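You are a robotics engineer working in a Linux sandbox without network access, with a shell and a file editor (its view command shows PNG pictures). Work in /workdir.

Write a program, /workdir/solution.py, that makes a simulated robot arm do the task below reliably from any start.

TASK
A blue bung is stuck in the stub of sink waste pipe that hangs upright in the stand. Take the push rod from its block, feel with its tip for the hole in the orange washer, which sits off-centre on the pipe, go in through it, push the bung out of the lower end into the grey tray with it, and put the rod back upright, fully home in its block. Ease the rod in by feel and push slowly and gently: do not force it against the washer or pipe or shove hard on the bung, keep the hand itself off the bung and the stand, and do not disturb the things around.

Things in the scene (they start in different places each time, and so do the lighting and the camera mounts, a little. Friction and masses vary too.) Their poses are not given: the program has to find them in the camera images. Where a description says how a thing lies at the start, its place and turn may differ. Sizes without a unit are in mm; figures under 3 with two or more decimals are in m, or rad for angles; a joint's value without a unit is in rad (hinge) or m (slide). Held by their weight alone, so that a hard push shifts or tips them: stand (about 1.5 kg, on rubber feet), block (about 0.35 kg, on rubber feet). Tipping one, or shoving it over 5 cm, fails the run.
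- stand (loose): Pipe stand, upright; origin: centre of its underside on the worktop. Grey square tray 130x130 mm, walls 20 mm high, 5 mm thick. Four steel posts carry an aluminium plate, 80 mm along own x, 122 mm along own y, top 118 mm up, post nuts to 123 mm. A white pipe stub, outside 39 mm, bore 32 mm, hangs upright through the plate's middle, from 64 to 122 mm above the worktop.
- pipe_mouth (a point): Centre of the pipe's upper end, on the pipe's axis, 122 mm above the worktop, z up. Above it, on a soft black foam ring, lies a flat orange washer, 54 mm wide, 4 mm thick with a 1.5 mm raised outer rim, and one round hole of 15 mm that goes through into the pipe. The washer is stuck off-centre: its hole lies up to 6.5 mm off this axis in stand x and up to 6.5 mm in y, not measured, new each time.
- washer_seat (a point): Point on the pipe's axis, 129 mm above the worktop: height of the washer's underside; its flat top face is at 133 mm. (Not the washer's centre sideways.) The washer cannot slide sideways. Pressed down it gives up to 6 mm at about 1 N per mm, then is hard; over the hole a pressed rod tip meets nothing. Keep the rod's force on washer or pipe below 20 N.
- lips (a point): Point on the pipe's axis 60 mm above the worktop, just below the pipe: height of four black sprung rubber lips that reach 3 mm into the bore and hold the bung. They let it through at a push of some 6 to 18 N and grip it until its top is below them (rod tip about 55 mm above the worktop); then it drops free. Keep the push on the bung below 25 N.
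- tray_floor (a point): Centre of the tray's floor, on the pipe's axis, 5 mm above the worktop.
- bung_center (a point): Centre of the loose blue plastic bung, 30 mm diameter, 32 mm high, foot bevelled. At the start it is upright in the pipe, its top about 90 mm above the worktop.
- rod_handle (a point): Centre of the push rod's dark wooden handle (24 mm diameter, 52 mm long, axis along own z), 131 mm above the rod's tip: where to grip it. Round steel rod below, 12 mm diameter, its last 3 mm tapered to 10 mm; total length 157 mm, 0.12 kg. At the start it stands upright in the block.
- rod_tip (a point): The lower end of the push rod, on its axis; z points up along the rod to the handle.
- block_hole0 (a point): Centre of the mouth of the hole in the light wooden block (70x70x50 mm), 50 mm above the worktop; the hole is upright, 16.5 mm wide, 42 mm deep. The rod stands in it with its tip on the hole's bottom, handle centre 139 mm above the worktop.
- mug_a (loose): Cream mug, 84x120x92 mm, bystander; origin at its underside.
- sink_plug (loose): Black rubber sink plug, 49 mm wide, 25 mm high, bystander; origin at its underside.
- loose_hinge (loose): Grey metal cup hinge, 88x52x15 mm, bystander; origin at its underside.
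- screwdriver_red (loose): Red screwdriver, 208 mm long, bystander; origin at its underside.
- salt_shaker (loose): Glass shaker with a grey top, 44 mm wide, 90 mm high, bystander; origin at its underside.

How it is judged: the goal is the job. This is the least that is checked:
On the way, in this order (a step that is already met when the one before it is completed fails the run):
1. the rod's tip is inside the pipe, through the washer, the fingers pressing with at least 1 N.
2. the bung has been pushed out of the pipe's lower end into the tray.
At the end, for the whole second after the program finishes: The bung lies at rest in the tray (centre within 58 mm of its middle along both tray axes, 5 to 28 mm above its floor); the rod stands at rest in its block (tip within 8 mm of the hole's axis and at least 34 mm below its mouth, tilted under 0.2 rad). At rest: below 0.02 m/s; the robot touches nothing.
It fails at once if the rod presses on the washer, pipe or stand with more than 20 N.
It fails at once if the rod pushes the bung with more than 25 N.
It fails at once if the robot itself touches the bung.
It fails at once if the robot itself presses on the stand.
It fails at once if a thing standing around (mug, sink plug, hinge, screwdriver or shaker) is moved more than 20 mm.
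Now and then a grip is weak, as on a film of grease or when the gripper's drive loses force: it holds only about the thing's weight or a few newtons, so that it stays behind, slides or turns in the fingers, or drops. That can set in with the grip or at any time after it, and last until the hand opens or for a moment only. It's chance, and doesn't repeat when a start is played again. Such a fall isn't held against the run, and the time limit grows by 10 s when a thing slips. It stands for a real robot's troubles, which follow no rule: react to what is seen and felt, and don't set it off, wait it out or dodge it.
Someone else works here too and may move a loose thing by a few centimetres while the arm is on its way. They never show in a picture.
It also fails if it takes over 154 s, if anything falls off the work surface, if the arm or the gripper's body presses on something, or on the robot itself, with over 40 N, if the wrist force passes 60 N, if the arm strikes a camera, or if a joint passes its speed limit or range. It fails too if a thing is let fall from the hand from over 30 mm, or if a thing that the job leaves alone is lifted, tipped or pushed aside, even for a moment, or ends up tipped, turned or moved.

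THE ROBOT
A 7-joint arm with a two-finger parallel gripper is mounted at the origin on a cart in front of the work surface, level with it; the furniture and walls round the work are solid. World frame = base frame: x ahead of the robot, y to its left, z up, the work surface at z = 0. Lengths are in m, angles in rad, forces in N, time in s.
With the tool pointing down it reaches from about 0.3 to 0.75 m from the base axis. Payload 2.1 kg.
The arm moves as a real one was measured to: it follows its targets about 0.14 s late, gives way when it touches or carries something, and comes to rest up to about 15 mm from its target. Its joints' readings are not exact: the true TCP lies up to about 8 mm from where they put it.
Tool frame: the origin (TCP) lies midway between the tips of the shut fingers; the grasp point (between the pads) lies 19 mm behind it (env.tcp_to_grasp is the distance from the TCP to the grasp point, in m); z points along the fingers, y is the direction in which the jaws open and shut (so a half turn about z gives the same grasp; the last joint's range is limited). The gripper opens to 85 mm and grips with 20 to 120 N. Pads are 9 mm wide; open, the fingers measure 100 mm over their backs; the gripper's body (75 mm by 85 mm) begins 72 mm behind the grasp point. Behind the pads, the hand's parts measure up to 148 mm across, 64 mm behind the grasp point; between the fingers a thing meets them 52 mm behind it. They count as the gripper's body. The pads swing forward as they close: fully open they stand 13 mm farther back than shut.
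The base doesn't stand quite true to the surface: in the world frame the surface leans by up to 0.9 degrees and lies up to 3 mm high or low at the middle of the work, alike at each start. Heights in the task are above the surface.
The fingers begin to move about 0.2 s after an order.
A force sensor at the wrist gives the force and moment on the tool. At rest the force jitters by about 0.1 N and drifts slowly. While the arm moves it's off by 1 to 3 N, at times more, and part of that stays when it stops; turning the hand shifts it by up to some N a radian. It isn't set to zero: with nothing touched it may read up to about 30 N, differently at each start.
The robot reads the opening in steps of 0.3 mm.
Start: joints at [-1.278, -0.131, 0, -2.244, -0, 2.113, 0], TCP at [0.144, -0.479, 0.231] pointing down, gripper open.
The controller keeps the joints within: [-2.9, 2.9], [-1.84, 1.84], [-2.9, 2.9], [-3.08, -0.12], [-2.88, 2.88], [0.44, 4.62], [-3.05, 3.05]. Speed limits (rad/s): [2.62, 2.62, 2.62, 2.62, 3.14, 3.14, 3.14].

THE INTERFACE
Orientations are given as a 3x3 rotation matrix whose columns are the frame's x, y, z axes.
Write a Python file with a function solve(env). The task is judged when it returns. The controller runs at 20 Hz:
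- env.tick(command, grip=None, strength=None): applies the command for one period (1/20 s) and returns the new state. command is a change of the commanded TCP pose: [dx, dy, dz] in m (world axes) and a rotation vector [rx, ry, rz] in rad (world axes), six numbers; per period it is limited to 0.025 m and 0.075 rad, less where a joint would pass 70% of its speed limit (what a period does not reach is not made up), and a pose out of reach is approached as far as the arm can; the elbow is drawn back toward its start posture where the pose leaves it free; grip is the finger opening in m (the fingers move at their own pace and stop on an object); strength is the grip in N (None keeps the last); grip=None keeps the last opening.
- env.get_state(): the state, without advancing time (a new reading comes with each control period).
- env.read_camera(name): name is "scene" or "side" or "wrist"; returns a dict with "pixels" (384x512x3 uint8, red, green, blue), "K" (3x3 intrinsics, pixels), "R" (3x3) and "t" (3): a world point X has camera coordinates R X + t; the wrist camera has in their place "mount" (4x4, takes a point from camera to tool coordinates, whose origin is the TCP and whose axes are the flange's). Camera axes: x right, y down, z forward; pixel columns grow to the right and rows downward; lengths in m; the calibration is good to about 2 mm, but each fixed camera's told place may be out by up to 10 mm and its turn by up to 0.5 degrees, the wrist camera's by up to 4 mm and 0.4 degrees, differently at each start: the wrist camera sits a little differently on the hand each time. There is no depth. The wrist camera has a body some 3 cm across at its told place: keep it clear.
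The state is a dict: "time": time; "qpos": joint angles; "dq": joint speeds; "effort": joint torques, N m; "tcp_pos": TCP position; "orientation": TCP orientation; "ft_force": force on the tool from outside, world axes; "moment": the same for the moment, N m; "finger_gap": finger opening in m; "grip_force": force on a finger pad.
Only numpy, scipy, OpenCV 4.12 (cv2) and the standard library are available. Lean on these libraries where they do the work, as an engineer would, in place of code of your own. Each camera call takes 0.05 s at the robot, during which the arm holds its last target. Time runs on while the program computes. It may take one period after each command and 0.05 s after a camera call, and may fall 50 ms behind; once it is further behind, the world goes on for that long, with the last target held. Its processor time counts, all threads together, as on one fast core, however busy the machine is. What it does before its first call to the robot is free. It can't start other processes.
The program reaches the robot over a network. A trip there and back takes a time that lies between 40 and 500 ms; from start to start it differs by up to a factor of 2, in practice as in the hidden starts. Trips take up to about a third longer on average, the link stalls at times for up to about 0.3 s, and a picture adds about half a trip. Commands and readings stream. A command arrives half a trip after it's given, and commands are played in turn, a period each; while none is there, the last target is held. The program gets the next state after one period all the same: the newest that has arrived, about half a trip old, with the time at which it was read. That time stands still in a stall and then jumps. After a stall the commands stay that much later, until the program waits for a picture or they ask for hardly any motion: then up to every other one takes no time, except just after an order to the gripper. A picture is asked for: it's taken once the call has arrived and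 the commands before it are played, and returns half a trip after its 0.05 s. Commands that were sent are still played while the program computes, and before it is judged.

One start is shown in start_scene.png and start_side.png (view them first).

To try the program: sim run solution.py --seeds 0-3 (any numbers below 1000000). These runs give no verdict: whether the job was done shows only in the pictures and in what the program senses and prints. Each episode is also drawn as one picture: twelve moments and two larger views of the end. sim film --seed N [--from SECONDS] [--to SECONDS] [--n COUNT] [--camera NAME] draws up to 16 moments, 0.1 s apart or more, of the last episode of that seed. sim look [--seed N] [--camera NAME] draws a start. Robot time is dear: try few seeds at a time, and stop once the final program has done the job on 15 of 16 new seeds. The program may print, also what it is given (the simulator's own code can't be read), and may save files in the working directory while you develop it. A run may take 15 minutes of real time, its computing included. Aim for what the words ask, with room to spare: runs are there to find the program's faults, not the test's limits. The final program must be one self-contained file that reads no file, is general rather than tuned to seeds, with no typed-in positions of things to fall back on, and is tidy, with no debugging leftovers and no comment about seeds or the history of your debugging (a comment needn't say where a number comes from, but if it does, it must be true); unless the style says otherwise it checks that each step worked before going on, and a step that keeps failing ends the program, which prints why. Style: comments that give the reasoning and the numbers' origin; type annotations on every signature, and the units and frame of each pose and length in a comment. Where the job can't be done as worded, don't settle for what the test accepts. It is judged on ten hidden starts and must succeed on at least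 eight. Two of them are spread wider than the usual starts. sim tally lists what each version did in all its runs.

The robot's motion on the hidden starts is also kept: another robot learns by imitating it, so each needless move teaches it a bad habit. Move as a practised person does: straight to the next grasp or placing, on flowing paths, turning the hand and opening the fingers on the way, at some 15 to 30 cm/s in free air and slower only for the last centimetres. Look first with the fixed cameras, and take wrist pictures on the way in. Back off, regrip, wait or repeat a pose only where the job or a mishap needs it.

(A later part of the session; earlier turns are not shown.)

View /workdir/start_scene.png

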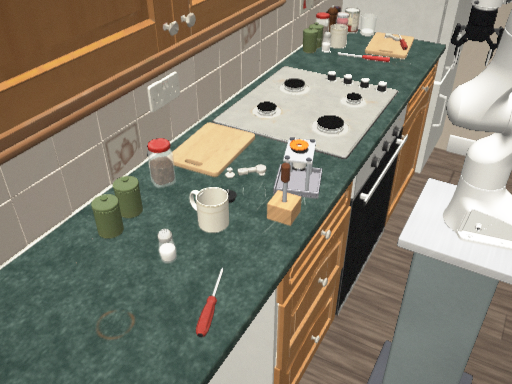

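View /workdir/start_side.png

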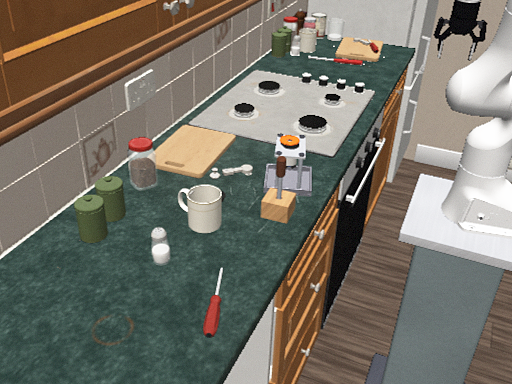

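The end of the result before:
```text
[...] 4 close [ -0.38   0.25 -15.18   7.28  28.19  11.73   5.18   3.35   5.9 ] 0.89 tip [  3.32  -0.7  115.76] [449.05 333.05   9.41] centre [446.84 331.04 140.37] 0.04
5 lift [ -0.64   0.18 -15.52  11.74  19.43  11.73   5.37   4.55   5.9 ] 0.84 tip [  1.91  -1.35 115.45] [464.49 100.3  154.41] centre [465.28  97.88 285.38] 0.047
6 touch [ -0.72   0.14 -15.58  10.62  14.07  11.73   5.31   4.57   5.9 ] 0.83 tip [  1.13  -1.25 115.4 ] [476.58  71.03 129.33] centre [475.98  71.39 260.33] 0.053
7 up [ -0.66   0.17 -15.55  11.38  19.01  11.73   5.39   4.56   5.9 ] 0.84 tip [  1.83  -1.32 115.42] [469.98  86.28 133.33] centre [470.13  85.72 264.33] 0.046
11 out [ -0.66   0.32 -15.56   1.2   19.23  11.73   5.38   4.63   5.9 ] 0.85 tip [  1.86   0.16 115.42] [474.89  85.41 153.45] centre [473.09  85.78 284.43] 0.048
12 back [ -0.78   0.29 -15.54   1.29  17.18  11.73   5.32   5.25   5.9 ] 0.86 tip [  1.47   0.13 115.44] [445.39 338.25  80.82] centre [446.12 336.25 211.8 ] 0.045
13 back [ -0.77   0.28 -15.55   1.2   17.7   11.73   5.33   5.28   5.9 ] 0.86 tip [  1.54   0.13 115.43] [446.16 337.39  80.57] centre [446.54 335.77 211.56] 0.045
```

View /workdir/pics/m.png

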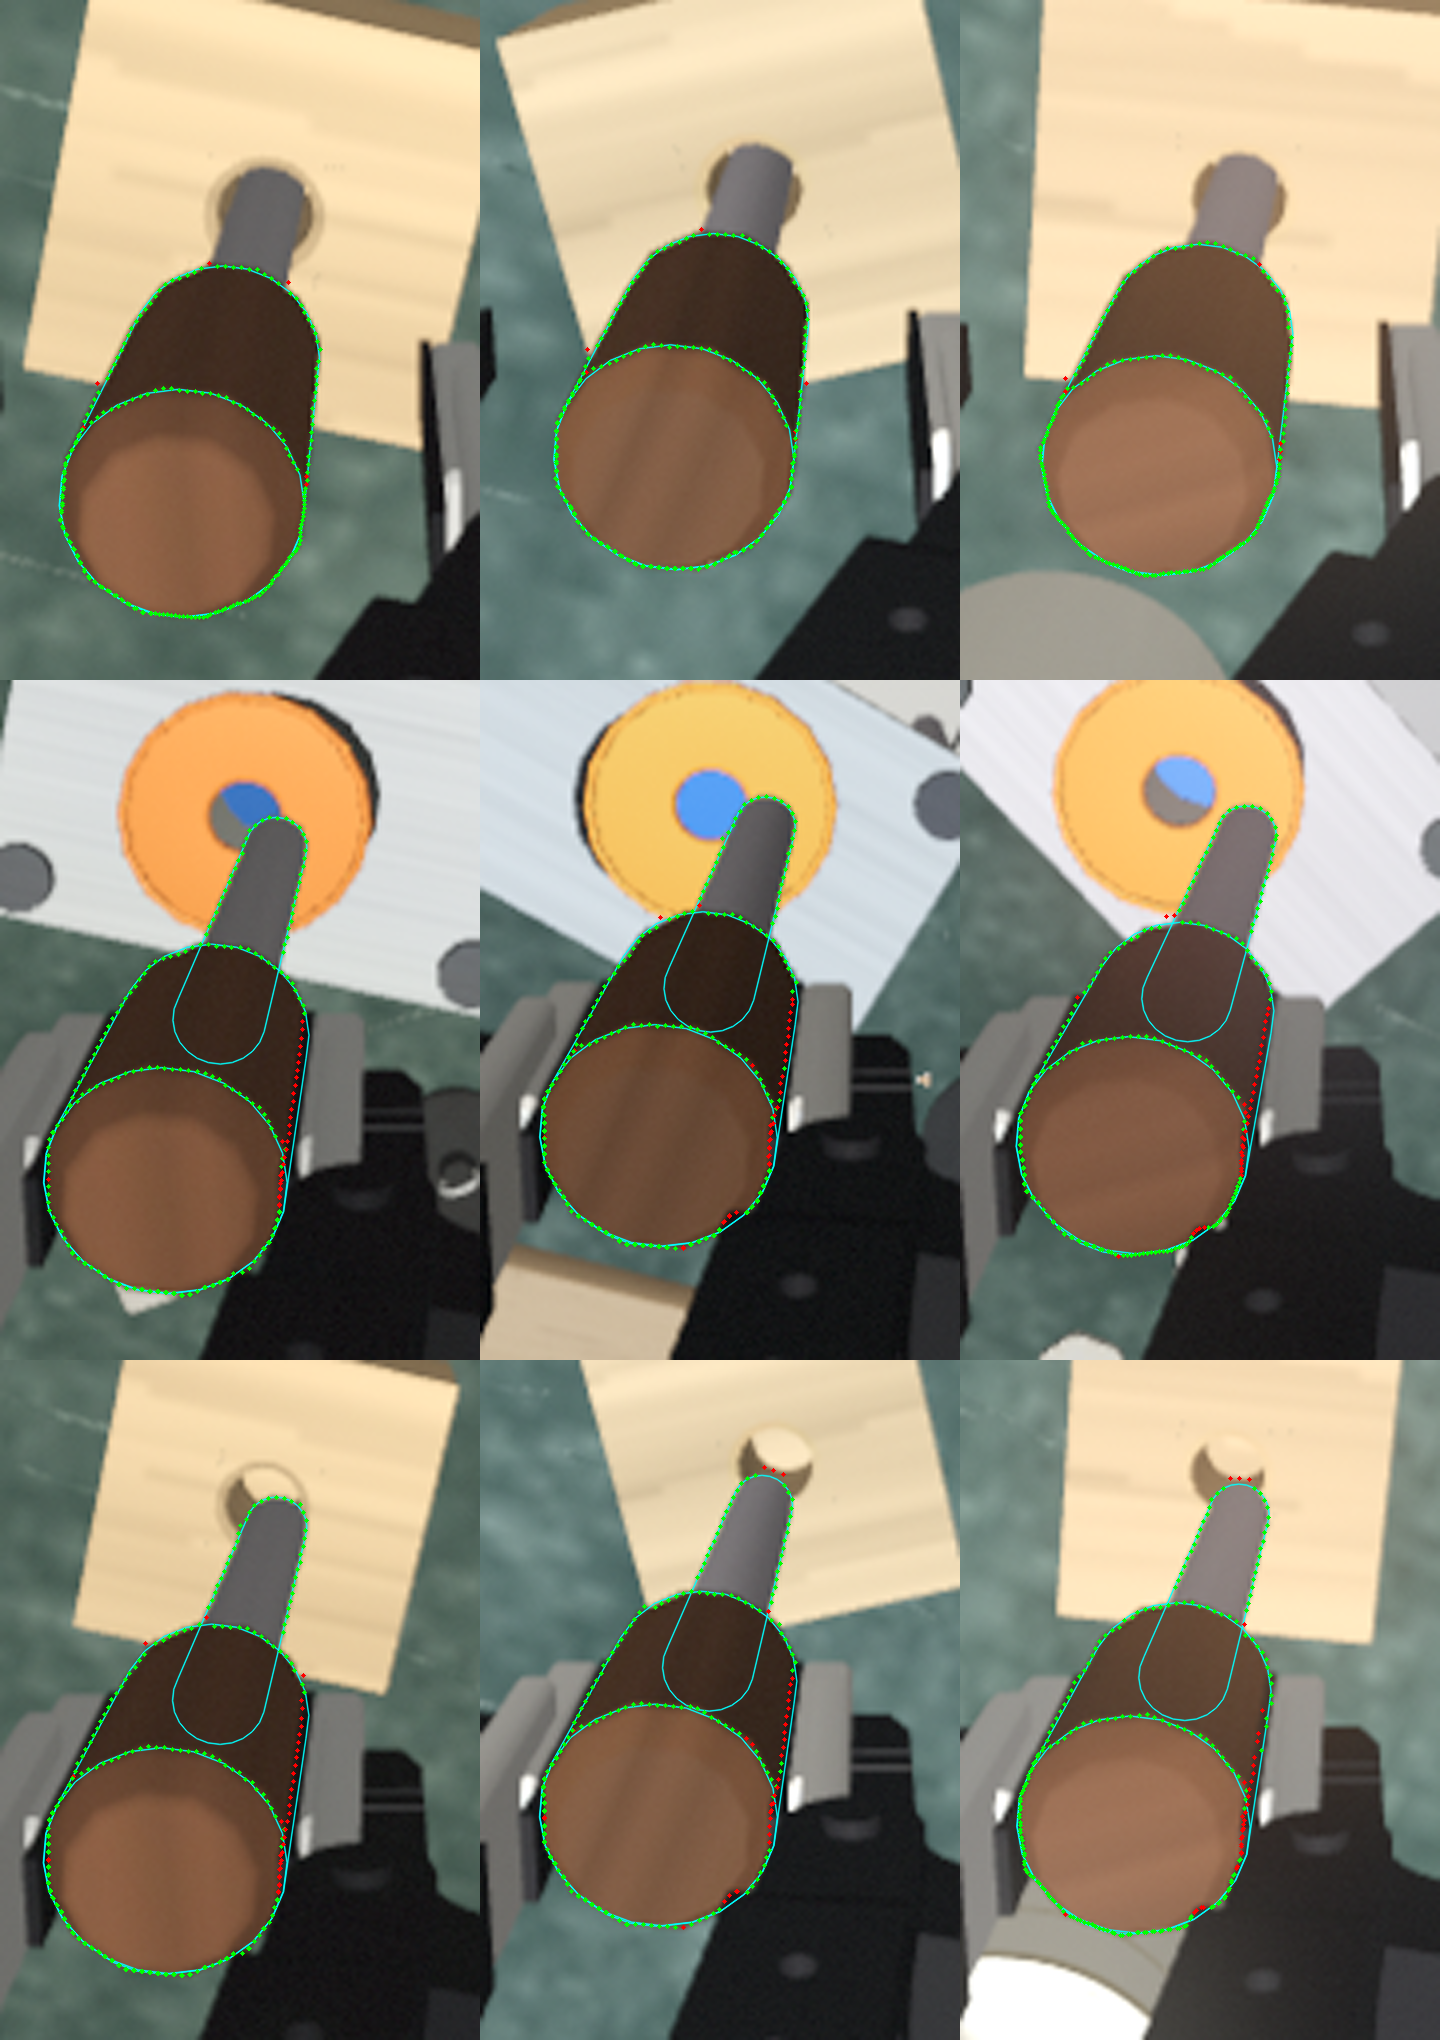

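```bash
cd /workdir; cat > solution.py <<'E'
"""Push the bung out of the waste pipe with the push rod, and put the rod back.

The fixed cameras say roughly where rod and washer are.  One wrist picture on
the way in to each of the three places (rod, washer, block) gives the aim; the
last millimetres and the push are done by feel.

Units: m, rad, N, s.  "World" is the robot's base frame (z up).  "Tool" has its
origin at the TCP, z along the fingers and y along the jaws' travel.  A "height"
is above the worktop, which lies within a few mm of world z = 0.
"""
from collections import deque
from dataclasses import dataclass
from itertools import product
from typing import Any, Callable, Optional, Sequence

import cv2
import numpy as np
from scipy.optimize import least_squares
from scipy.spatial.transform import Rotation

Array = np.ndarray
UP = np.array([0.0, 0.0, 1.0])

# Sizes from the task description (m).
HANDLE_TO_TIP = 0.131        # handle centre to rod tip
HANDLE_HALF = 0.026          # half the handle's length
HANDLE_HEIGHT = 0.139        # handle centre, rod home in its block
BLOCK_HEIGHT = 0.050
BLOCK_DEPTH = 0.042          # of the block's hole
WASHER_HEIGHT = 0.133        # its flat top face
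WASHER_RIM = 0.0015
BUNG_DEPTH = 0.043           # washer top to bung top (133 - 90 mm)
FREE_DEPTH = 0.078           # washer top to where the lips let go (133 - 55 mm)

# Sizes as they show in wrist pictures (m), measured there.  They differ a little
# from the true ones: round things are faceted and bright faces bloom.
HANDLE_RADIUS, HANDLE_END_RADIUS, HANDLE_BEVEL = 0.01173, 0.009, 0.0052
SHAFT_RADIUS = 0.0059
WASHER_RADIUS = 0.0267
BLOCK_HALF = 0.0354
PAD_HALF_WIDTH, PAD_THICKNESS, PAD_LENGTH = 0.0044, 0.0013, 0.0445

# The arm.
PERIOD = 0.05                # s
LOOP_TICKS = 16              # periods from a command to seeing its effect (measured: up to 0.8 s)
TRAVEL_SPEED = 0.28          # m/s, free air
HOVER = 0.035                # m of clearance at which a wrist picture is taken
OPEN = 0.060                 # m: 18 mm to spare on either side of the handle
GRIP = 60.0                  # N: friction to spare for an 18 N push
EMPTY_GAP = 0.016            # m: narrower than this, the 24 mm handle is not in the fingers
TOUCH = 2.5                  # N: clear of the sensor's error at creeping speed (about 1 N)
BUMP = 8.0                   # N: clear of its error at travelling speed (up to about 4 N)
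PUSH_LIMIT = 22.0            # N: between the 18 N the lips may need and the 25 N allowed
TRIES = 4


class Failure(Exception):
    """A step keeps failing; the message says why."""


class RodLost(Exception):
    """The rod has slid out of the fingers."""


# ------------------------------------------------------------------ geometry

def unit(vector: Array) -> Array:
    return vector / np.linalg.norm(vector)


def turn_between(start: Array, end: Array) -> Array:
    """The smallest rotation (3x3) that takes one direction to another."""
    return Rotation.align_vectors([end], [start])[0].as_matrix()


def ring(radius: float, z: float = 0.0, count: int = 24) -> Array:
    """Points (m) on a circle round the z axis."""
    angle = np.linspace(0.0, 2 * np.pi, count, endpoint=False)
    return np.column_stack([radius * np.cos(angle), radius * np.sin(angle), np.full(count, z)])


@dataclass(frozen=True)
class Rod:
    """Pose of the rod, in the world or the tool frame as its user says."""
    centre: Array  # of the handle, m
    up: Array      # unit vector from tip to handle

    @property
    def tip(self) -> Array:
        return self.centre - HANDLE_TO_TIP * self.up


# -------------------------------------------------------------------- vision

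@dataclass(frozen=True)
class View:
    """A picture and its camera's pose in some frame (world or tool)."""
    pixels: Array  # RGB, float32
    K: Array       # intrinsics, px
    axes: Array    # columns: the camera's axes in that frame
    origin: Array  # the camera's place in that frame, m

    def project(self, points: Array) -> Array:
        """Points (..., 3; m) to pixels (..., 2)."""
        rays = (points - self.origin) @ self.axes @ self.K.T
        return rays[..., :2] / rays[..., 2:]

    def at_height(self, pixels: Array, z: float) -> Array:
        """Pixels (..., 2) to the points (..., 3; m) they show on the plane at z (m)."""
        rays = np.insert(pixels, 2, 1.0, axis=-1) @ np.linalg.inv(self.K).T @ self.axes.T
        return self.origin + rays * (z - self.origin[2]) / rays[..., 2:]

    def mask(self, colour: tuple) -> Array:
        """1.0 where the picture lies within an HSV range, else 0.0."""
        hsv = cv2.cvtColor(self.pixels.astype(np.uint8), cv2.COLOR_RGB2HSV)
        return cv2.inRange(hsv, *colour).astype(np.float32) / 255


# HSV ranges (OpenCV's scale), set wide round the colours seen in the pictures.
ORANGE = ((8, 115, 180), (32, 255, 255))
DARK_WOOD = ((0, 70, 20), (20, 255, 160))
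LIGHT_WOOD = ((10, 35, 170), (35, 135, 255))
BLUE = ((98, 90, 50), (125, 255, 255))

# What makes a thing's edge, as weights on the RGB step across it.  With one column
# the inside must be the higher; with more, any step in those channels counts.
DARKER = np.full((3, 1), -1 / 3)
BRIGHTER = np.array([[1.0], [0.0], [0.0]])
MORE_ORANGE = np.array([[0.5], [0.0], [-0.5]])
TINT_STEP = np.array([[1.0, 1.0], [-1.0, 0.0], [0.0, -1.0]])  # blind to black on grey
ANY_STEP = np.eye(3) / np.sqrt(3)
MIN_STEP = 8.0   # grey levels: a few times the pixel noise
GOOD_FIT = 0.7   # share of an outline that must lie on edges (true fits reach 0.85 and more)


@dataclass(frozen=True)
class Part:
    """A convex piece of a model, which shows as the hull of its points."""
    points: Array        # m, in the view's frame
    contrast: Array
    solid: bool = True   # whether it hides the parts listed after it


Model = Callable[[Array], list[Part]]  # parameters to parts, nearest part first


def sample(image: Array, pixels: Array) -> Array:
    """The image's values at a grid (n, m, 2) of sub-pixel positions."""
    return cv2.remap(image, pixels.astype(np.float32), None, cv2.INTER_LINEAR,
                     borderMode=cv2.BORDER_REPLICATE)


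def hull_sides(corners: Array) -> tuple[Array, Array, Array]:
    """Start index, end index and outward normal of each side of the corners' (px) hull."""
    start = cv2.convexHull(corners.astype(np.float32), returnPoints=False).ravel()
    end = np.roll(start, -1)
    side = corners[end] - corners[start]
    return start, end, side[:, ::-1] * [1, -1] / np.linalg.norm(side, axis=1, keepdims=True)


def covered(pixels: Array, corners: Array) -> Array:
    """Which pixels lie in the corners' hull, or within a blurred edge (2.5 px) of it."""
    start, _, normal = hull_sides(corners)
    return (pixels @ normal.T - (corners[start] * normal).sum(axis=1)).max(axis=1) < 2.5


def find_edges(view: View, parts: list[Part], hidden: Sequence[Array], reach: float) -> list[Array]:
    """Search across the parts' outlines, every 2 px, for an edge within reach (px).

    For each visible sample: the two model points it lies between (indices), its share
    of the way from one to the other, the outline's normal, the edge (px) and its strength.
    """
    covers, found, first = list(hidden), [], 0
    offsets = np.arange(-reach, reach + 0.1, 0.25)
    for part in parts:
        corners = view.project(part.points)
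        start, end, normal = hull_sides(corners)
        run = np.r_[0.0, np.cumsum(np.linalg.norm(corners[end] - corners[start], axis=1))]
        side, share = np.divmod(np.interp(np.arange(1.0, run[-1], 2.0), run, range(len(run))), 1)
        start, end, normal = (a[side.astype(int)] for a in (start, end, normal))
        share = share[:, None]
        outline = corners[start] * (1 - share) + corners[end] * share

        across = outline[:, None] + offsets[:, None] * normal[:, None]
        half = 0.7 * normal[:, None]
        step = (sample(view.pixels, across - half) - sample(view.pixels, across + half)) @ part.contrast
        step = step[..., 0] if step.shape[2] == 1 else np.linalg.norm(step, axis=2)
        # Of two edges prefer the nearer; the centroid of its peak places it within the pixel.
        best = (step * np.exp(-0.5 * (offsets / reach) ** 2)).argmax(axis=1)
        peak = step[np.arange(len(best)), best]
        weight = np.maximum(step - peak[:, None] / 2, 0) * (abs(offsets - offsets[best, None]) < 1.6)
        edge = outline + normal * (weight @ offsets / (weight.sum(axis=1) + 1e-9))[:, None]

        visible = np.all((outline > 0) & (outline < view.pixels.shape[1::-1]), axis=1)
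        for cover in covers:
            visible &= ~covered(outline, cover)
        found.append([a[visible] for a in (first + start, first + end, share, normal, edge, peak)])
        first += len(corners)
        if part.solid:
            covers.append(corners)
    return [np.concatenate(column) for column in zip(*found)]


def fit_outline(view: View, model: Model, guesses: Sequence[Array], spread: Sequence[float],
                hidden: Sequence[Array] = ()) -> Optional[Array]:
    """The model's parameters that lay its outline on the picture's edges, or None.

    Starts from the guess with most edge along it.  spread is how far each parameter
    may be expected to lie from that guess; hidden are polygons (px) to leave out.
    """
    def promise(guess: Array) -> float:
        peak = find_edges(view, model(guess), hidden, 2.0)[-1]
        return float(np.clip(peak, 0, 3 * MIN_STEP).sum() / (len(peak) + 1))

    def misfit(change: Array) -> Array:
        """Distance (px) from the outline to each edge found."""
        corners = view.project(np.vstack([part.points for part in model(guess + change * spread)]))
        return ((corners[start] * (1 - share) + corners[end] * share - edge) * normal).sum(axis=1)

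    def residuals(change: Array) -> Array:
        # Cauchy loss on the edges, so that stray ones don't pull; plain squares on the change.
        scaled = misfit(change)[peak > MIN_STEP] / (reach / 4)
        return np.r_[np.sign(scaled) * np.sqrt(np.log1p(scaled ** 2)) * reach / 3, change]

    guess = max(guesses, key=promise)
    change = np.zeros(len(guess))
    for reach in (8.0, 5.0, 3.0, 2.0):
        start, end, share, normal, edge, peak = find_edges(
            view, model(guess + change * spread), hidden, reach)
        change = least_squares(residuals, change, max_nfev=8, xtol=1e-3, ftol=1e-3).x
    on_edge = (peak > MIN_STEP) & (abs(misfit(change)) < 1.0)
    return guess + change * spread if len(on_edge) > 30 and on_edge.mean() > GOOD_FIT else None


def locate(view: View, colour: tuple, z: float, inside: Array, outside: Array,
           also: Optional[tuple[tuple, Array]] = None) -> Optional[Array]:
    """Roughly where (world, m), at height z and in the arm's reach, a coloured thing is.

    inside and outside are offsets (world, m) from that place at which its colour should
    and should not show; also is a second colour with the offsets at which that should.
    """
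    mask = view.mask(colour)
    pixels = np.argwhere(mask)[:, ::-1].astype(float)
    places = view.at_height(pixels, z)
    places = places[abs(np.hypot(places[:, 0], places[:, 1]) - 0.55) < 0.25]
    if len(places) == 0:
        return None
    places = places[::len(places) // 4000 + 1]  # enough to hit it, few enough to be quick

    def share(image: Array, offsets: Array) -> Array:
        return sample(image, view.project(places[:, None] + offsets)).mean(axis=1)

    score = share(mask, inside) - share(mask, outside)
    if also is not None:
        score *= share(view.mask(also[0]), also[1])
    if score.max() < 0.35:
        return None
    near_best = np.linalg.norm(places - places[score.argmax()], axis=1) < 0.025
    return places[near_best & (score > 0.9 * score.max())].mean(axis=0)


def spot_washer(view: View) -> Optional[Array]:
    """Rough middle of the washer's 4 mm thick disc (world, m)."""
    return locate(view, ORANGE, WASHER_HEIGHT - 0.002, ring(0.021), ring(0.036))


def spot_handle(view: View) -> Optional[Array]:
    """Rough handle centre (world, m) from a fixed camera: a dark bar above light wood."""
    bar = np.outer(np.linspace(-0.024, 0.024, 9), UP)
    beside = 0.022 * view.axes[:, 0]
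    return locate(view, DARK_WOOD, HANDLE_HEIGHT, bar, np.vstack([bar + beside, bar - beside]),
                  also=(LIGHT_WOOD, ring(0.022, BLOCK_HEIGHT - HANDLE_HEIGHT)))


def pad_parts(gap: float) -> list[Part]:
    """The two rubber pads (tool frame, m) at a finger opening of gap (m)."""
    # They swing on links; 57 mm ones give the stated 13 mm setback when fully open.
    tip = np.sqrt(0.057 ** 2 - (gap / 2 - 0.006) ** 2) - np.sqrt(0.057 ** 2 - 0.006 ** 2)
    box = np.array(list(product((-PAD_HALF_WIDTH, PAD_HALF_WIDTH), (gap / 2, gap / 2 + PAD_THICKNESS),
                                (tip, tip - PAD_LENGTH))))
    return [Part(box, DARKER), Part(box * [1, -1, 1], DARKER)]


SHOULDER = ring(HANDLE_RADIUS, HANDLE_HALF - HANDLE_BEVEL)
HANDLE = np.vstack([ring(HANDLE_END_RADIUS, HANDLE_HALF), SHOULDER,
                    -SHOULDER, ring(HANDLE_END_RADIUS, -HANDLE_HALF)])
# Seen from the handle's end the tip's 3 mm taper is hidden, so the shaft ends above it.
SHAFT = np.vstack([ring(SHAFT_RADIUS, -HANDLE_HALF), ring(SHAFT_RADIUS, 0.003 - HANDLE_TO_TIP)])


def rod_parts(rod: Rod) -> list[Part]:
    """The handle's upper shoulder (a ring that shows by its shading), the handle, the shaft."""
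    across = unit(np.cross([0.0, 1.0, 0.0], rod.up))
    axes = np.array([across, np.cross(rod.up, across), rod.up])
    return [Part(rod.centre + SHOULDER @ axes, TINT_STEP, solid=False),
            Part(rod.centre + HANDLE @ axes, TINT_STEP),
            Part(rod.centre + SHAFT @ axes, ANY_STEP)]


def measure_mount(view: View, gap: float) -> Optional[Array]:
    """How far (tool frame, m) the wrist camera sits from its told place, from the pads."""
    def model(shift: Array) -> list[Part]:
        return [Part(pad.points - shift, pad.contrast) for pad in pad_parts(gap)]

    steps = np.linspace(-0.0045, 0.0045, 7)  # the told place is good to 4 mm
    return fit_outline(view, model, [np.array([x, y, 0.0]) for x in steps for y in steps], [0.003] * 3)


def measure_washer(view: View, hidden: Sequence[Array]) -> Optional[Array]:
    """Centre of the hole in the washer's top face (world, m); its size gives the height."""
    def model(centre: Array) -> list[Part]:
        return [Part(centre + ring(WASHER_RADIUS, WASHER_RIM, 48), MORE_ORANGE)]

    rough = spot_washer(view)
    return None if rough is None else fit_outline(view, model, [rough], [0.008] * 3, hidden)


def measure_block(view: View, hidden: Sequence[Array]) -> Optional[Array]:
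    """Centre of the block's top face, the mouth of its hole (world, m)."""
    def model(pose: Array) -> list[Part]:
        square = Rotation.from_rotvec(pose[3] * UP).apply(ring(BLOCK_HALF * np.sqrt(2), count=4))
        return [Part(pose[:3] + square, BRIGHTER)]

    rough = locate(view, LIGHT_WOOD, BLOCK_HEIGHT, ring(0.031), ring(0.052))
    if rough is None:
        return None
    shifts = [np.zeros(3), *ring(0.005, count=6)]
    guesses = [np.r_[rough + shift, yaw] for shift in shifts for yaw in np.arange(0, np.pi / 2, 0.13)]
    pose = fit_outline(view, model, guesses, [0.008, 0.008, 0.008, 0.1], hidden)
    return None if pose is None else pose[:3]


def measure_standing_rod(view: View, pivot: Array, rises: Sequence[float]) -> Optional[Rod]:
    """The rod (world) standing through a hole at pivot (world, m), perhaps leaning.

    rises are the heights (m) above pivot at which to look for the handle's centre.
    """
    def model(centre: Array) -> list[Part]:
        return rod_parts(Rod(centre, unit(centre - pivot)))[:2]

    upright = [pivot + rise * UP for rise in rises]
    leans = np.vstack([ring(0.005, count=6), ring(0.010, count=12), ring(0.015, count=16)])
    for guesses in (upright, [centre + lean for centre in upright[::2] for lean in leans]):
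        centre = fit_outline(view, model, guesses, [0.005, 0.005, 0.003])
        if centre is not None:
            return Rod(centre, unit(centre - pivot))
    return None


def measure_held_rod(view: View, last: Rod, pads: Sequence[Array]) -> Optional[Rod]:
    """The rod in the fingers (tool frame): where it last was, or else wherever it has slid."""
    def pose(values: Array) -> Rod:
        return Rod(values[:3], unit(np.r_[values[3:], -1.0]))

    def model(values: Array) -> list[Part]:
        return rod_parts(pose(values))

    same = np.r_[last.centre, -last.up[:2] / last.up[2]]
    # It can slide from the palm to the pads' ends, and turn only about the jaws' axis.
    slid = [np.array([same[0], 0.0, z, lean, 0.0])
            for z in np.arange(-0.046, 0.023, 0.003) for lean in np.linspace(-0.2, 0.2, 9)]
    for guesses in ([same], slid):
        values = fit_outline(view, model, guesses, [0.003, 0.001, 0.004, 0.04, 0.015], pads)
        if values is not None:
            return pose(values)
    return None


# -------------------------------------------------------------------- motion

class Arm:
    """Leads a chosen point of the tool along smooth paths.

    The arm is a soft spring (about 0.55 N/mm) with sticky joints, and rests a few mm
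    off its target.  Near a hole a sideways trim, learnt from the measured pose, takes
    that out.
    """

    def __init__(self, env: Any) -> None:
        self.env = env
        self.state = env.get_state()
        self.sent = self.state["tcp_pos"].copy()     # commanded TCP, world, m
        self.rot = self.state["orientation"].copy()  # commanded orientation, world
        self.point = np.zeros(3)                     # the point that is led, tool frame, m
        self.goal = self.sent.copy()                 # where it should be, world, m
        self.trim = np.zeros(3)                      # added to the goal, world, m
        self.velocity = np.zeros(3)                  # of the goal, world, m/s
        self.past = deque([(self.goal, self.trim)], maxlen=LOOP_TICKS)
        self.zero = self.state["ft_force"].copy()    # reading with nothing touched, world, N
        self.opening = OPEN                          # ordered finger opening, m
        self.holding = False

    @property
    def position(self) -> Array:
        """Measured place of the led point (world, m)."""
        return self.state["tcp_pos"] + self.state["orientation"] @ self.point

    @property
    def force(self) -> Array:
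        """Contact force on the tool (world, N)."""
        return self.state["ft_force"] - self.zero

    def tare(self) -> None:
        self.zero = self.state["ft_force"].copy()

    def lead(self, point: Array) -> None:
        """From rest, lead another point (tool frame, m), starting from where it really is."""
        self.point = point
        commanded = self.sent + self.rot @ point
        self.trim = (commanded - self.position) * [1, 1, 0]
        self.goal = commanded - self.trim
        self.past = deque([(self.goal, self.trim)], maxlen=LOOP_TICKS)

    def step(self, goal: Array, rot: Optional[Array] = None) -> None:
        """One period towards goal (world, m) and the orientation rot (world)."""
        rot = self.rot if rot is None else rot
        target = goal + self.trim - rot @ self.point
        turn = Rotation.from_matrix(rot @ self.rot.T).as_rotvec()
        self.state = self.env.tick(np.r_[target - self.sent, turn], grip=self.opening, strength=GRIP)
        self.velocity = (goal - self.goal) / PERIOD
        self.sent, self.rot, self.goal = target, rot, goal
        self.past.append((goal, self.trim))
        if self.holding and self.state["finger_gap"] < EMPTY_GAP:
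            self.holding = False
            raise RodLost

    def wait(self, seconds: float) -> None:
        for _ in range(round(seconds / PERIOD)):
            self.step(self.goal)

    def steer(self, error: Array) -> None:
        """Trim out a sideways error (world, m: wanted minus measured).

        The error answers to the trim of a loop's delay ago, so it is added to that one,
        and it says nothing while a sideways move is still on its way.
        """
        goal, trim = self.past[0]
        if np.linalg.norm((goal - self.goal)[:2]) < 0.0015:
            self.trim = self.trim + 0.15 * (trim + error - self.trim) * [1, 1, 0]

    def follow(self, legs: Sequence[tuple[Array, float]], rot: Optional[Array] = None,
               steered: bool = False) -> bool:
        """Flow through legs of (end point: world, m; speed: m/s), turning to rot on the way.

        Averaging the path over 0.55 s rounds its corners and eases its ends.  Returns
        False, having stopped, if the tool bumps into something.
        """
        points = np.array([self.goal, *(end for end, _ in legs)])
        times = np.r_[0.0, np.cumsum(np.linalg.norm(np.diff(points, axis=0), axis=1)
                                     / [speed for _, speed in legs])]
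        window = np.hanning(13)
        ticks = np.arange(-len(window) + 2, times[-1] / PERIOD + len(window) - 1) * PERIOD
        path = np.column_stack([np.convolve(np.interp(ticks, times, axis), window / window.sum(), "valid")
                                for axis in points.T])
        start = self.rot
        turn = Rotation.from_matrix((start if rot is None else rot) @ start.T).as_rotvec()
        allowed = BUMP + np.linalg.norm(self.force)  # a move may begin in contact
        for goal, share in zip(path, np.linspace(0, 1, len(path))):
            if steered:
                self.steer(self.goal - self.position)
            self.step(goal, Rotation.from_rotvec(turn * share ** 2 * (3 - 2 * share)).as_matrix() @ start)
            if np.linalg.norm(self.force) > allowed:
                return False
        return True

    def travel(self, legs: Sequence[tuple[Array, float]], rot: Optional[Array] = None) -> None:
        """Follow legs through free air, where the trim has no meaning."""
        self.goal, self.trim = self.goal + self.trim, np.zeros(3)
        if not self.follow(legs, rot):
            raise Failure(f"bumped into something near {np.round(self.position, 3)}")

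    def creep(self, aim: Array, sink: float) -> None:
        """One period of easing sideways over aim (world, m) while sinking at sink (m/s)."""
        wanted = np.r_[(aim - self.goal)[:2] / 0.25, -sink]
        self.step(self.goal + (self.velocity + 0.4 * (wanted - self.velocity)) * PERIOD)


# ------------------------------------------------------------------- the job

class Job:
    """The steps of the task, and what is known so far about where things are."""

    def __init__(self, env: Any) -> None:
        self.env = env
        self.arm = Arm(env)
        self.mount_shift: Optional[Array] = None  # wrist camera, true minus told, tool frame, m
        self.rod = Rod(-env.tcp_to_grasp * UP, -UP)  # as held, tool frame
        self.block = np.zeros(3)                  # mouth of the block's hole, world, m
        self.washer = np.zeros(3)                 # mouth of the washer's hole, world, m
        self.upright = self.arm.rot               # hand pointing down, world
        self.sightings: list[tuple[View, Array, Array]] = []  # fixed view, its handle and washer
        self.bung_out = False

    # ---- looking

    def fixed_view(self, name: str) -> View:
        """A picture from a fixed camera, in the world frame."""
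        shot = self.env.read_camera(name)
        return View(shot["pixels"].astype(np.float32), shot["K"], shot["R"].T, -shot["R"].T @ shot["t"])

    def wrist_views(self) -> tuple[View, View]:
        """One wrist picture, in the tool frame and in the world frame."""
        self.arm.wait(0.25)  # the arm runs 0.14 s late, and must be still to know its pose
        shot = self.env.read_camera("wrist")
        state = self.arm.state = self.env.get_state()
        pixels, axes, origin = shot["pixels"].astype(np.float32), shot["mount"][:3, :3], shot["mount"][:3, 3]
        if self.mount_shift is None:
            self.mount_shift = measure_mount(View(pixels, shot["K"], axes, origin), state["finger_gap"])
        if self.mount_shift is not None:
            origin = origin + self.mount_shift
        rot = state["orientation"]
        return (View(pixels, shot["K"], axes, origin),
                View(pixels, shot["K"], rot @ axes, state["tcp_pos"] + rot @ origin))

    def survey(self) -> None:
        """Find rod and washer, to 2 or 3 cm, with the fixed cameras."""
        for name in ("scene", "side") * 2:
            view = self.fixed_view(name)
            handle, washer = spot_handle(view), spot_washer(view)
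            if handle is not None and washer is not None:
                self.sightings.append((view, handle, washer))
            if self.sightings and name == "side":
                break
        else:
            raise Failure("the fixed cameras do not show both rod and washer")
        self.block = np.r_[np.mean([handle[:2] for _, handle, _ in self.sightings], axis=0), BLOCK_HEIGHT]
        self.washer = np.r_[np.mean([washer[:2] for *_, washer in self.sightings], axis=0), WASHER_HEIGHT]
        # One heading serves both places, and leaves the last joint near the middle of its range.
        heading = unit((self.block + self.washer) * [1, 1, 0])
        self.upright = np.column_stack([heading, np.cross(-UP, heading), -UP])

    def refine_washer(self, handle: Array) -> None:
        """Correct the fixed cameras' washer by what they got wrong about the handle (world, m).

        A miss of over 3 cm is more likely a block that has been moved, and is left out.
        """
        places = [view.at_height(view.project(washer) + view.project(handle) - view.project(seen), washer[2])
                  for view, seen, washer in self.sightings if np.linalg.norm(handle - seen) < 0.03]
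        if places:
            self.washer = np.r_[np.mean(places, axis=0)[:2], WASHER_HEIGHT]
        self.sightings = []

    def look_with_rod(self) -> tuple[View, list[Array]]:
        """Measure the rod in the fingers anew; return the world view and what the hand hides (px)."""
        tool, world = self.wrist_views()
        pads = [tool.project(pad.points) for pad in pad_parts(self.arm.state["finger_gap"])]
        rod = measure_held_rod(tool, self.rod, pads)
        if rod is None:
            self.arm.wait(PERIOD)  # raises RodLost if the fingers have shut on nothing
            raise Failure("cannot make out the rod in the fingers")
        if np.linalg.norm(rod.tip - self.rod.tip) > 0.006:
            print(f"the rod's tip has slipped {1000 * np.linalg.norm(rod.tip - self.rod.tip):.0f} mm in the hand")
        self.rod = rod
        self.arm.lead(rod.tip)
        return world, pads + [tool.project(part.points) for part in rod_parts(rod)]

    # ---- taking the rod

    def reach_over_block(self) -> None:
        """From the start to above the handle, bowed outwards if the way passes near the base."""
        start = self.arm.goal
        hover = self.block + (HANDLE_HEIGHT - BLOCK_HEIGHT + HANDLE_HALF + HOVER) * UP
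        above = hover + 0.04 * UP
        middle = (start + above) / 2 * [1, 1, 0]
        bow = unit(middle) * max(0.0, 0.35 - np.linalg.norm(middle))
        legs = [(start + (above - start) * u + 4 * u * (1 - u) * bow, TRAVEL_SPEED)
                for u in np.linspace(0.1, 1.0, 10)]
        self.arm.travel([*legs, (hover, 0.12)], self.upright)

    def find_standing_rod(self, in_pipe: bool) -> Optional[Rod]:
        """The rod (world) standing in the block or the pipe below the open hand."""
        _, view = self.wrist_views()
        if in_pipe:
            # Anywhere from hanging by its handle to standing on the unmoved bung.
            rises = np.arange(HANDLE_HALF, HANDLE_TO_TIP - BUNG_DEPTH + 0.005, 0.005)
            return measure_standing_rod(view, self.washer, rises)
        block = measure_block(view, ())
        if block is None:
            return None
        self.block = block
        # A leaning rod crosses the hole's axis half way down.
        return measure_standing_rod(view, block - BLOCK_DEPTH / 2 * UP, [HANDLE_TO_TIP - BLOCK_DEPTH / 2])

    def grasp(self, rod: Rod, in_pipe: bool) -> bool:
        """Come down along the standing rod (world) and close on its handle; whether it is held."""
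        arm = self.arm
        arm.tare()
        arm.lead(-self.env.tcp_to_grasp * UP)
        grasp = rod.centre
        if in_pipe:  # keep the fingertips 15 mm off the washer, however low the rod hangs
            grasp = grasp + max(0.0, self.washer[2] + 0.015 + self.env.tcp_to_grasp - grasp[2]) * rod.up
        leaning = rod.up[2] < np.cos(0.04)
        rot = turn_between(UP, rod.up) @ self.upright if leaning else self.upright
        # In line with the handle before the fingertips pass its top.
        entry = min(HANDLE_HALF + self.env.tcp_to_grasp + 0.012, (arm.goal - grasp) @ rod.up)
        legs = [(grasp + entry * rod.up, 0.07), (grasp + 0.012 * rod.up, 0.07), (grasp, 0.025)]
        if arm.follow(legs if entry > 0.012 else legs[2:], rot, steered=True):
            arm.opening = 0.0
            for _ in range(round(2.0 / PERIOD)):
                arm.step(arm.goal)
                if arm.state["grip_force"] > GRIP / 2:
                    break
        arm.holding = arm.state["grip_force"] > GRIP / 2 and EMPTY_GAP < arm.state["finger_gap"] < 0.027
        if arm.holding:
            to_tool = arm.state["orientation"].T
            centre, up = to_tool @ (rod.centre - arm.state["tcp_pos"]), to_tool @ rod.up
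            self.rod = Rod(centre * [1, 0, 1], unit(up * [1, 0, 1]))  # the jaws centre it
            arm.lead(self.rod.tip)
        return arm.holding

    def let_go(self) -> None:
        """Take the load off the rod, open the fingers and wait until they are clear of it."""
        arm = self.arm
        arm.holding = False
        if arm.position[2] - arm.goal[2] > 0.006:  # else the hand would spring down that far
            arm.follow([(np.r_[arm.goal[:2], arm.position[2]], 0.06)])
        arm.opening = OPEN
        for _ in range(round(3.0 / PERIOD)):
            arm.step(arm.goal)
            if arm.state["finger_gap"] > 0.035:
                arm.lead(np.zeros(3))
                return
        raise Failure("the fingers do not open")

    def go_above(self, in_pipe: bool) -> None:
        """Bring the empty hand above where the handle stands, or may stand."""
        arm = self.arm
        tip_depth, mouth = (BUNG_DEPTH, self.washer) if in_pipe else (BLOCK_DEPTH, self.block)
        hover = mouth + (HANDLE_TO_TIP + HANDLE_HALF - tip_depth + HOVER) * UP
        if np.linalg.norm((hover - arm.goal)[:2]) < 0.02:
            arm.travel([(np.r_[arm.goal[:2], hover[2]], 0.15)], self.upright)
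        else:
            z = max(arm.goal[2], hover[2] + 0.02)
            arm.travel([(np.r_[arm.goal[:2], z], 0.15), (np.r_[hover[:2], z], TRAVEL_SPEED), (hover, 0.12)],
                       self.upright)

    def take_rod(self, in_pipe: bool) -> bool:
        """From above it, take the rod that stands in the block or pipe; False if it is not there."""
        for _ in range(TRIES):
            rod = self.find_standing_rod(in_pipe)
            if rod is None:
                return False
            self.refine_washer(rod.centre)
            if self.grasp(rod, in_pipe):
                return True
            print("no firm hold on the handle; opening and looking again")
            self.let_go()
            self.go_above(in_pipe)
        raise Failure("cannot get a firm hold on the handle")

    # ---- putting the rod into a hole

    def carry(self, start: Array, mouth: Array) -> None:
        """Draw the rod out of the hole at start and bring its tip above mouth (both world, m)."""
        here = self.arm.goal + self.arm.trim
        hover = mouth + HOVER * UP
        # The washer is the highest thing about; the margin covers the arm's sag on the way
        # up (8 mm), the rounding of the corner and a rod that has slid in the fingers.
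        high = self.washer[2] + 0.055
        legs = [(np.r_[here[:2], max(here[2], start[2] + 0.005)], 0.10)]
        if np.linalg.norm((mouth - here)[:2]) > 0.03:
            rise = max(start[2] + 0.055, self.washer[2] + 0.02)
            legs += [(np.r_[here[:2], rise], 0.2), (np.r_[0.75 * here[:2] + 0.25 * mouth[:2], high], TRAVEL_SPEED),
                     (np.r_[0.15 * here[:2] + 0.85 * mouth[:2], max(high - 0.02, hover[2] + 0.035)], TRAVEL_SPEED)]
        # Ending straight down leaves the joints' friction as it will be in the last descent.
        self.arm.travel([*legs, (hover + 0.03 * UP, 0.2), (hover, 0.10)], self.plumb())

    def plumb(self) -> Array:
        """Hand orientation (world) that holds the rod upright.

        A lean under 0.04 rad is let be: errors of worktop and arm come to about half that.
        """
        up = self.upright @ self.rod.up
        return self.upright if up[2] > np.cos(0.04) else turn_between(up, UP) @ self.upright

    def aim(self, measure: Callable[[View, Sequence[Array]], Optional[Array]], mouth: Array) -> Array:
        """Measure the hole (world, m) expected at mouth, with the rod hovering upright near it.

        Tip and hole are in the same picture, so errors of camera and arm cancel.
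        """
        arm = self.arm
        for _ in range(TRIES):
            seen = measure(*self.look_with_rod())
            arm.tare()
            if seen is None:  # moved out of sight or behind the fingers: look from higher up
                arm.travel([(arm.goal + 0.05 * UP + 0.02 * self.upright[:, 0], 0.15)])
                continue
            mouth, offset = seen, arm.position - seen
            upright = Rotation.from_matrix(self.plumb() @ arm.rot.T).magnitude() < 0.045
            if upright and np.linalg.norm(offset[:2]) < 0.025 and 0.015 < offset[2] < 2 * HOVER:
                return mouth
            arm.travel([(mouth + (HOVER + 0.015) * UP, 0.15), (mouth + HOVER * UP, 0.08)], self.plumb())
        raise Failure(f"cannot line the rod up with the hole near {np.round(mouth, 3)}")

    def feel_in(self, mouth: Array) -> bool:
        """Lower the tip into the hole at mouth (world, m), feeling for it if the tip lands beside it."""
        arm = self.arm
        felt = 0.0  # s since the tip touched
        for _ in range(round(16.0 / PERIOD)):
            load, depth = arm.force[2], mouth[2] - arm.position[2]
            if depth > 0.005 + 0.001 * max(load, 0.0):  # deeper than the washer gives (1 mm/N)
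                return True
            if load > 1.5 * BUMP or felt > 8.0:
                break
            if felt or (load > TOUCH and depth > -0.006):
                # Rest on the face with 3 N.  The trim first draws the tip to where the hole was
                # seen; then a spiral widens by 3 mm a turn, less than the 5 mm the tip can catch.
                felt += PERIOD
                radius, angle = 0.0015 * max(felt - 1.5, 0.0), np.pi * felt
                aim = mouth + radius * np.array([np.cos(angle), np.sin(angle), 0.0])
                sink = np.clip(0.002 * (3.0 - load), -0.01, 0.01)
            else:
                # 12 mm/s for the last 12 mm: a touch then grows by 5 N before the arm can stop.
                aim = mouth
                sink = np.interp(arm.goal[2] - mouth[2], [0.012, 0.024], [0.012, 0.04])
            arm.steer(arm.goal - arm.position)
            arm.creep(aim, sink)
        return False

    def insert(self, measure: Callable[[View, Sequence[Array]], Optional[Array]], mouth: Array) -> Array:
        """Get the hovering rod's tip into the hole expected at mouth; return its place (world, m)."""
        for _ in range(TRIES):
            mouth = self.aim(measure, mouth)
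            if self.feel_in(mouth):
                # If feel has put the tip outside the play (2 mm) of the seen hole, feel is right.
                felt = np.r_[self.arm.position[:2], mouth[2]]
                return mouth if np.linalg.norm(felt - mouth) < 0.002 else felt
            print("the tip did not find the hole; lifting and looking again")
            self.carry(mouth, mouth)
        raise Failure(f"the tip does not go into the hole near {np.round(mouth, 3)}")

    def slide_down(self, mouth: Array, sink: float) -> None:
        """One period of sinking at sink (m/s), keeping the shaft central in mouth (world, m)."""
        arm = self.arm
        up = arm.state["orientation"] @ self.rod.up
        error = mouth - (arm.position + up * (mouth[2] - arm.position[2]) / up[2])
        # Leave 0.7 mm alone, and stop leaning on the hole's wall once it pushes back with 3 N.
        direction = error / (np.linalg.norm(error) + 1e-9)
        resisted = arm.force @ direction < -3.0
        arm.steer(direction * (0.0 if resisted else max(np.linalg.norm(error) - 0.0007, 0.0)))
        arm.creep(arm.goal, sink)

    # ---- the bung

    def push(self) -> bool:
        """Push down the pipe; whether the tip got below the lips and the bung's load has gone."""
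        arm, top = self.arm, self.washer[2]
        depths: deque[float] = deque(maxlen=round(5.0 / PERIOD))
        loads: deque[float] = deque(maxlen=3)
        greatest = 0.0
        while True:
            depth = top - arm.position[2]
            depths.append(depth)
            loads.append(arm.force[2])
            load = float(np.mean(loads))
            greatest = max(greatest, load)
            if depth > FREE_DEPTH + 0.001 and min(loads) < max(TOUCH, greatest / 3):
                print(f"the bung gave way at {greatest:.1f} N")
                return greatest > TOUCH
            stuck = len(depths) == depths.maxlen and depth - depths[0] < 0.001
            if stuck or depth > FREE_DEPTH + 0.008 or arm.state["tcp_pos"][2] < top + 0.015:
                return False
            # Slow on meeting the bung, and slower still before it lets go: the arm then springs
            # forward by all that was commanded ahead.  The speed dies away towards the limit,
            # so that the loop's delay cannot carry the load past it.
            sink = min(np.interp(top - arm.goal[2], [BUNG_DEPTH - 0.01, BUNG_DEPTH], [0.025, 0.013]),
                       np.interp(depth, [FREE_DEPTH - 0.022, FREE_DEPTH - 0.014], [0.025, 0.007]),
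                       0.0013 * (PUSH_LIMIT - load))
            self.slide_down(self.washer, sink)

    def clear_pipe(self) -> None:
        """With the tip in the pipe, push the bung out, taking a new grip if the rod slides."""
        for _ in range(TRIES):
            if self.push():
                self.bung_out = True
                return
            print("the bung has not come free; taking a new grip")
            self.let_go()
            if not self.take_rod(in_pipe=True):
                raise RodLost
        raise Failure("the bung does not come out")

    # ---- putting the rod back

    def seat(self) -> bool:
        """With the tip in the block, lower it until it stands; whether that is on the bottom."""
        arm, top = self.arm, self.block[2]
        while arm.force[2] < TOUCH and top - arm.goal[2] < BLOCK_DEPTH + 0.010:
            self.slide_down(self.block, np.interp(top - arm.goal[2], [BLOCK_DEPTH - 0.008, BLOCK_DEPTH],
                                                  [0.03, 0.006]))
        return top - arm.position[2] > BLOCK_DEPTH - 0.005

    def put_back(self) -> None:
        """Stand the hovering rod in its block and let go."""
        for _ in range(TRIES):
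            self.block = self.insert(measure_block, self.block)
            if self.seat():
                self.let_go()
                self.go_above(in_pipe=False)
                return
            print("the rod stuck half way into the block; drawing it out again")
            self.carry(self.block, self.block)
        raise Failure("the rod does not go home in its block")

    def recover(self) -> bool:
        """Take the lost rod again; return whether it stands in the pipe rather than the block."""
        print("the rod has slid out of the fingers")
        here = self.arm.position
        self.let_go()
        pipe_nearer = bool(np.linalg.norm((here - self.washer)[:2]) < np.linalg.norm((here - self.block)[:2]))
        for in_pipe in (pipe_nearer, not pipe_nearer):
            self.go_above(in_pipe)
            if self.take_rod(in_pipe):
                return in_pipe
        raise Failure("the rod has fallen over")

    def run(self) -> None:
        self.survey()
        self.reach_over_block()
        if not self.take_rod(in_pipe=False):
            raise Failure("the wrist camera does not show the rod in its block")
        in_pipe = False
        for _ in range(TRIES):
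            try:
                if not self.bung_out:
                    if not in_pipe:
                        self.carry(self.block, self.washer)
                        self.washer = self.insert(measure_washer, self.washer)
                    self.clear_pipe()
                    in_pipe = True
                if in_pipe:
                    self.carry(self.washer, self.block)
                self.put_back()
                rod = self.find_standing_rod(False)
                print("end", None if rod is None else np.round(1000 * (rod.tip - self.block), 1))
                return
            except RodLost:
                in_pipe = self.recover()
        raise Failure("the rod keeps sliding out of the fingers")


def solve(env: Any) -> None:
    try:
        Job(env).run()
    except Failure as failure:
        print(f"stopped: {failure}")
E
cat > devtail.py <<'E'

# ---------------- development wrapper (not part of the solution)
import pickle as _pk, time as _tm, sys as _sys
_solve = solve
_LOG = dict(ticks=[], pics=[], fits=[], ev=[])
_fit = fit_outline
def fit_outline(view, model, guesses, spread, hidden=()):
    t=_tm.process_time(); r=_fit(view, model, guesses, spread, hidden)
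    _LOG['fits'].append((len(_LOG['pics'])-1, model.__qualname__.split('.')[0], r, None if r is None else [view.project(p.points) for p in model(r)], _tm.process_time()-t))
    return r
_step = Arm.step
def _step2(self, goal, rot=None):
    f=_sys._getframe(1); names=[]
    while f and f.f_code.co_name!='run': names.append(f.f_code.co_name); f=f.f_back
    tag=[n for n in names if n not in('follow','travel','creep','wait','slide_down')]
    try: _step(self, goal, rot)
    finally: _LOG['ticks'].append(dict(tag=tag[0] if tag else '', goal=self.goal, trim=self.trim, pos=self.position, f=self.force, s=self.state, sent=self.sent, rot=self.rot))
Arm.step=_step2
class _Env:
    def __init__(s, e): s.e=e; s.tcp_to_grasp=e.tcp_to_grasp
    def get_state(s): return s.e.get_state()
    def tick(s,c,grip=None,strength=None):
        if 'HOOK' in globals(): grip,strength=HOOK(grip,strength)
        return s.e.tick(c,grip=grip,strength=strength)
    def read_camera(s,n):
        c=s.e.read_camera(n); _LOG['pics'].append((n,c,s.e.get_state(),len(_LOG['ticks']))); return c
def solve(env):
    e=_Env(env)
    try: _solve(e)
    finally:
        t=env.get_state()['time']; e.read_camera('scene')
        name='data/run_%d.pkl'%(_tm.time_ns()//1000%10**11); _pk.dump(_LOG,open(name,'wb'))
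        T=_LOG['ticks']; out=[]
        for i,k in enumerate(T):
            if i==0 or k['tag']!=T[i-1]['tag']: out.append([k['tag'],k['s']['time'],0,0])
            out[-1][2]=max(out[-1][2],k['f'][2]); out[-1][3]=max(out[-1][3],np.hypot(*k['f'][:2]))
        print(name,'t=%.1f'%t,' '.join('%s@%.1f(%.0f,%.0f)'%tuple(o) for o in out if o[0]!='wrist_views'))
E
cat > dev.sh <<'E'
#!/bin/bash
# dev.sh seeds [extra file]
cat solution.py devtail.py $2 > dev.py; sim run dev.py --seeds $1 | grep -v 'drawn, picture' | sed 's/(forces smoothed.*limit)//'
E
chmod +x dev.sh; ./dev.sh 0-3
```

```text
seed 0: ran (7.16 s)
  peaks : {'wrist_N': 2.02, 'joint_speed': 0.23}
  printed:
    stopped: bumped into something near [0.378 0.092 0.239]
    data/run_23621759842.pkl t=4.7 reach_over_block@1.4(2,9)
seed 1: ran (8.07 s)
  peaks : {'wrist_N': 1.39, 'joint_speed': 0.24}
  printed:
    stopped: bumped into something near [0.431 0.317 0.239]
    data/run_23623275763.pkl t=5.6 reach_over_block@1.5(2,8)
seed 2: ran (38.32 s, 0.37 s of it while the program computed)
  peaks : {'wrist_N': 5.96, 'joint_speed': 0.23}
  printed:
    the bung gave way at 7.1 N
    end [ -0.3   0.5 -43.1]
    data/run_23677009000.pkl t=35.9 reach_over_block@1.5(3,5) grasp@6.9(6,2) carry@10.2(6,3) feel_in@14.6(1,1) push@17.6(7,2) carry@22.8(2,3) feel_in@27.8(1,1) seat@30.5(5,1) let_go@32.5(6,2) go_above@33.5(2,1)
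seed 3: ran (44.01 s, 0.47 s of it while the program computed)
  peaks : {'wrist_N': 7.18, 'joint_speed': 0.23}
  printed:
    the rod has slid out of the fingers
    the bung gave way at 7.3 N
    end [ -0.1   0.1 -42.1]
    data/run_23718609711.pkl t=41.8 reach_over_block@1.3(2,3) grasp@6.2(4,2) carry@9.2(5,2) let_go@10.8(2,3) go_above@11.8(2,2) grasp@14.6(5,2) carry@17.8(4,3) feel_in@21.6(1,1) push@24.4(8,2) carry@29.9(2,3) feel_in@33.9(1,1) seat@36.9(6,1) let_go@38.6(5,1) go_above@39.5(2,1)
4 run
```

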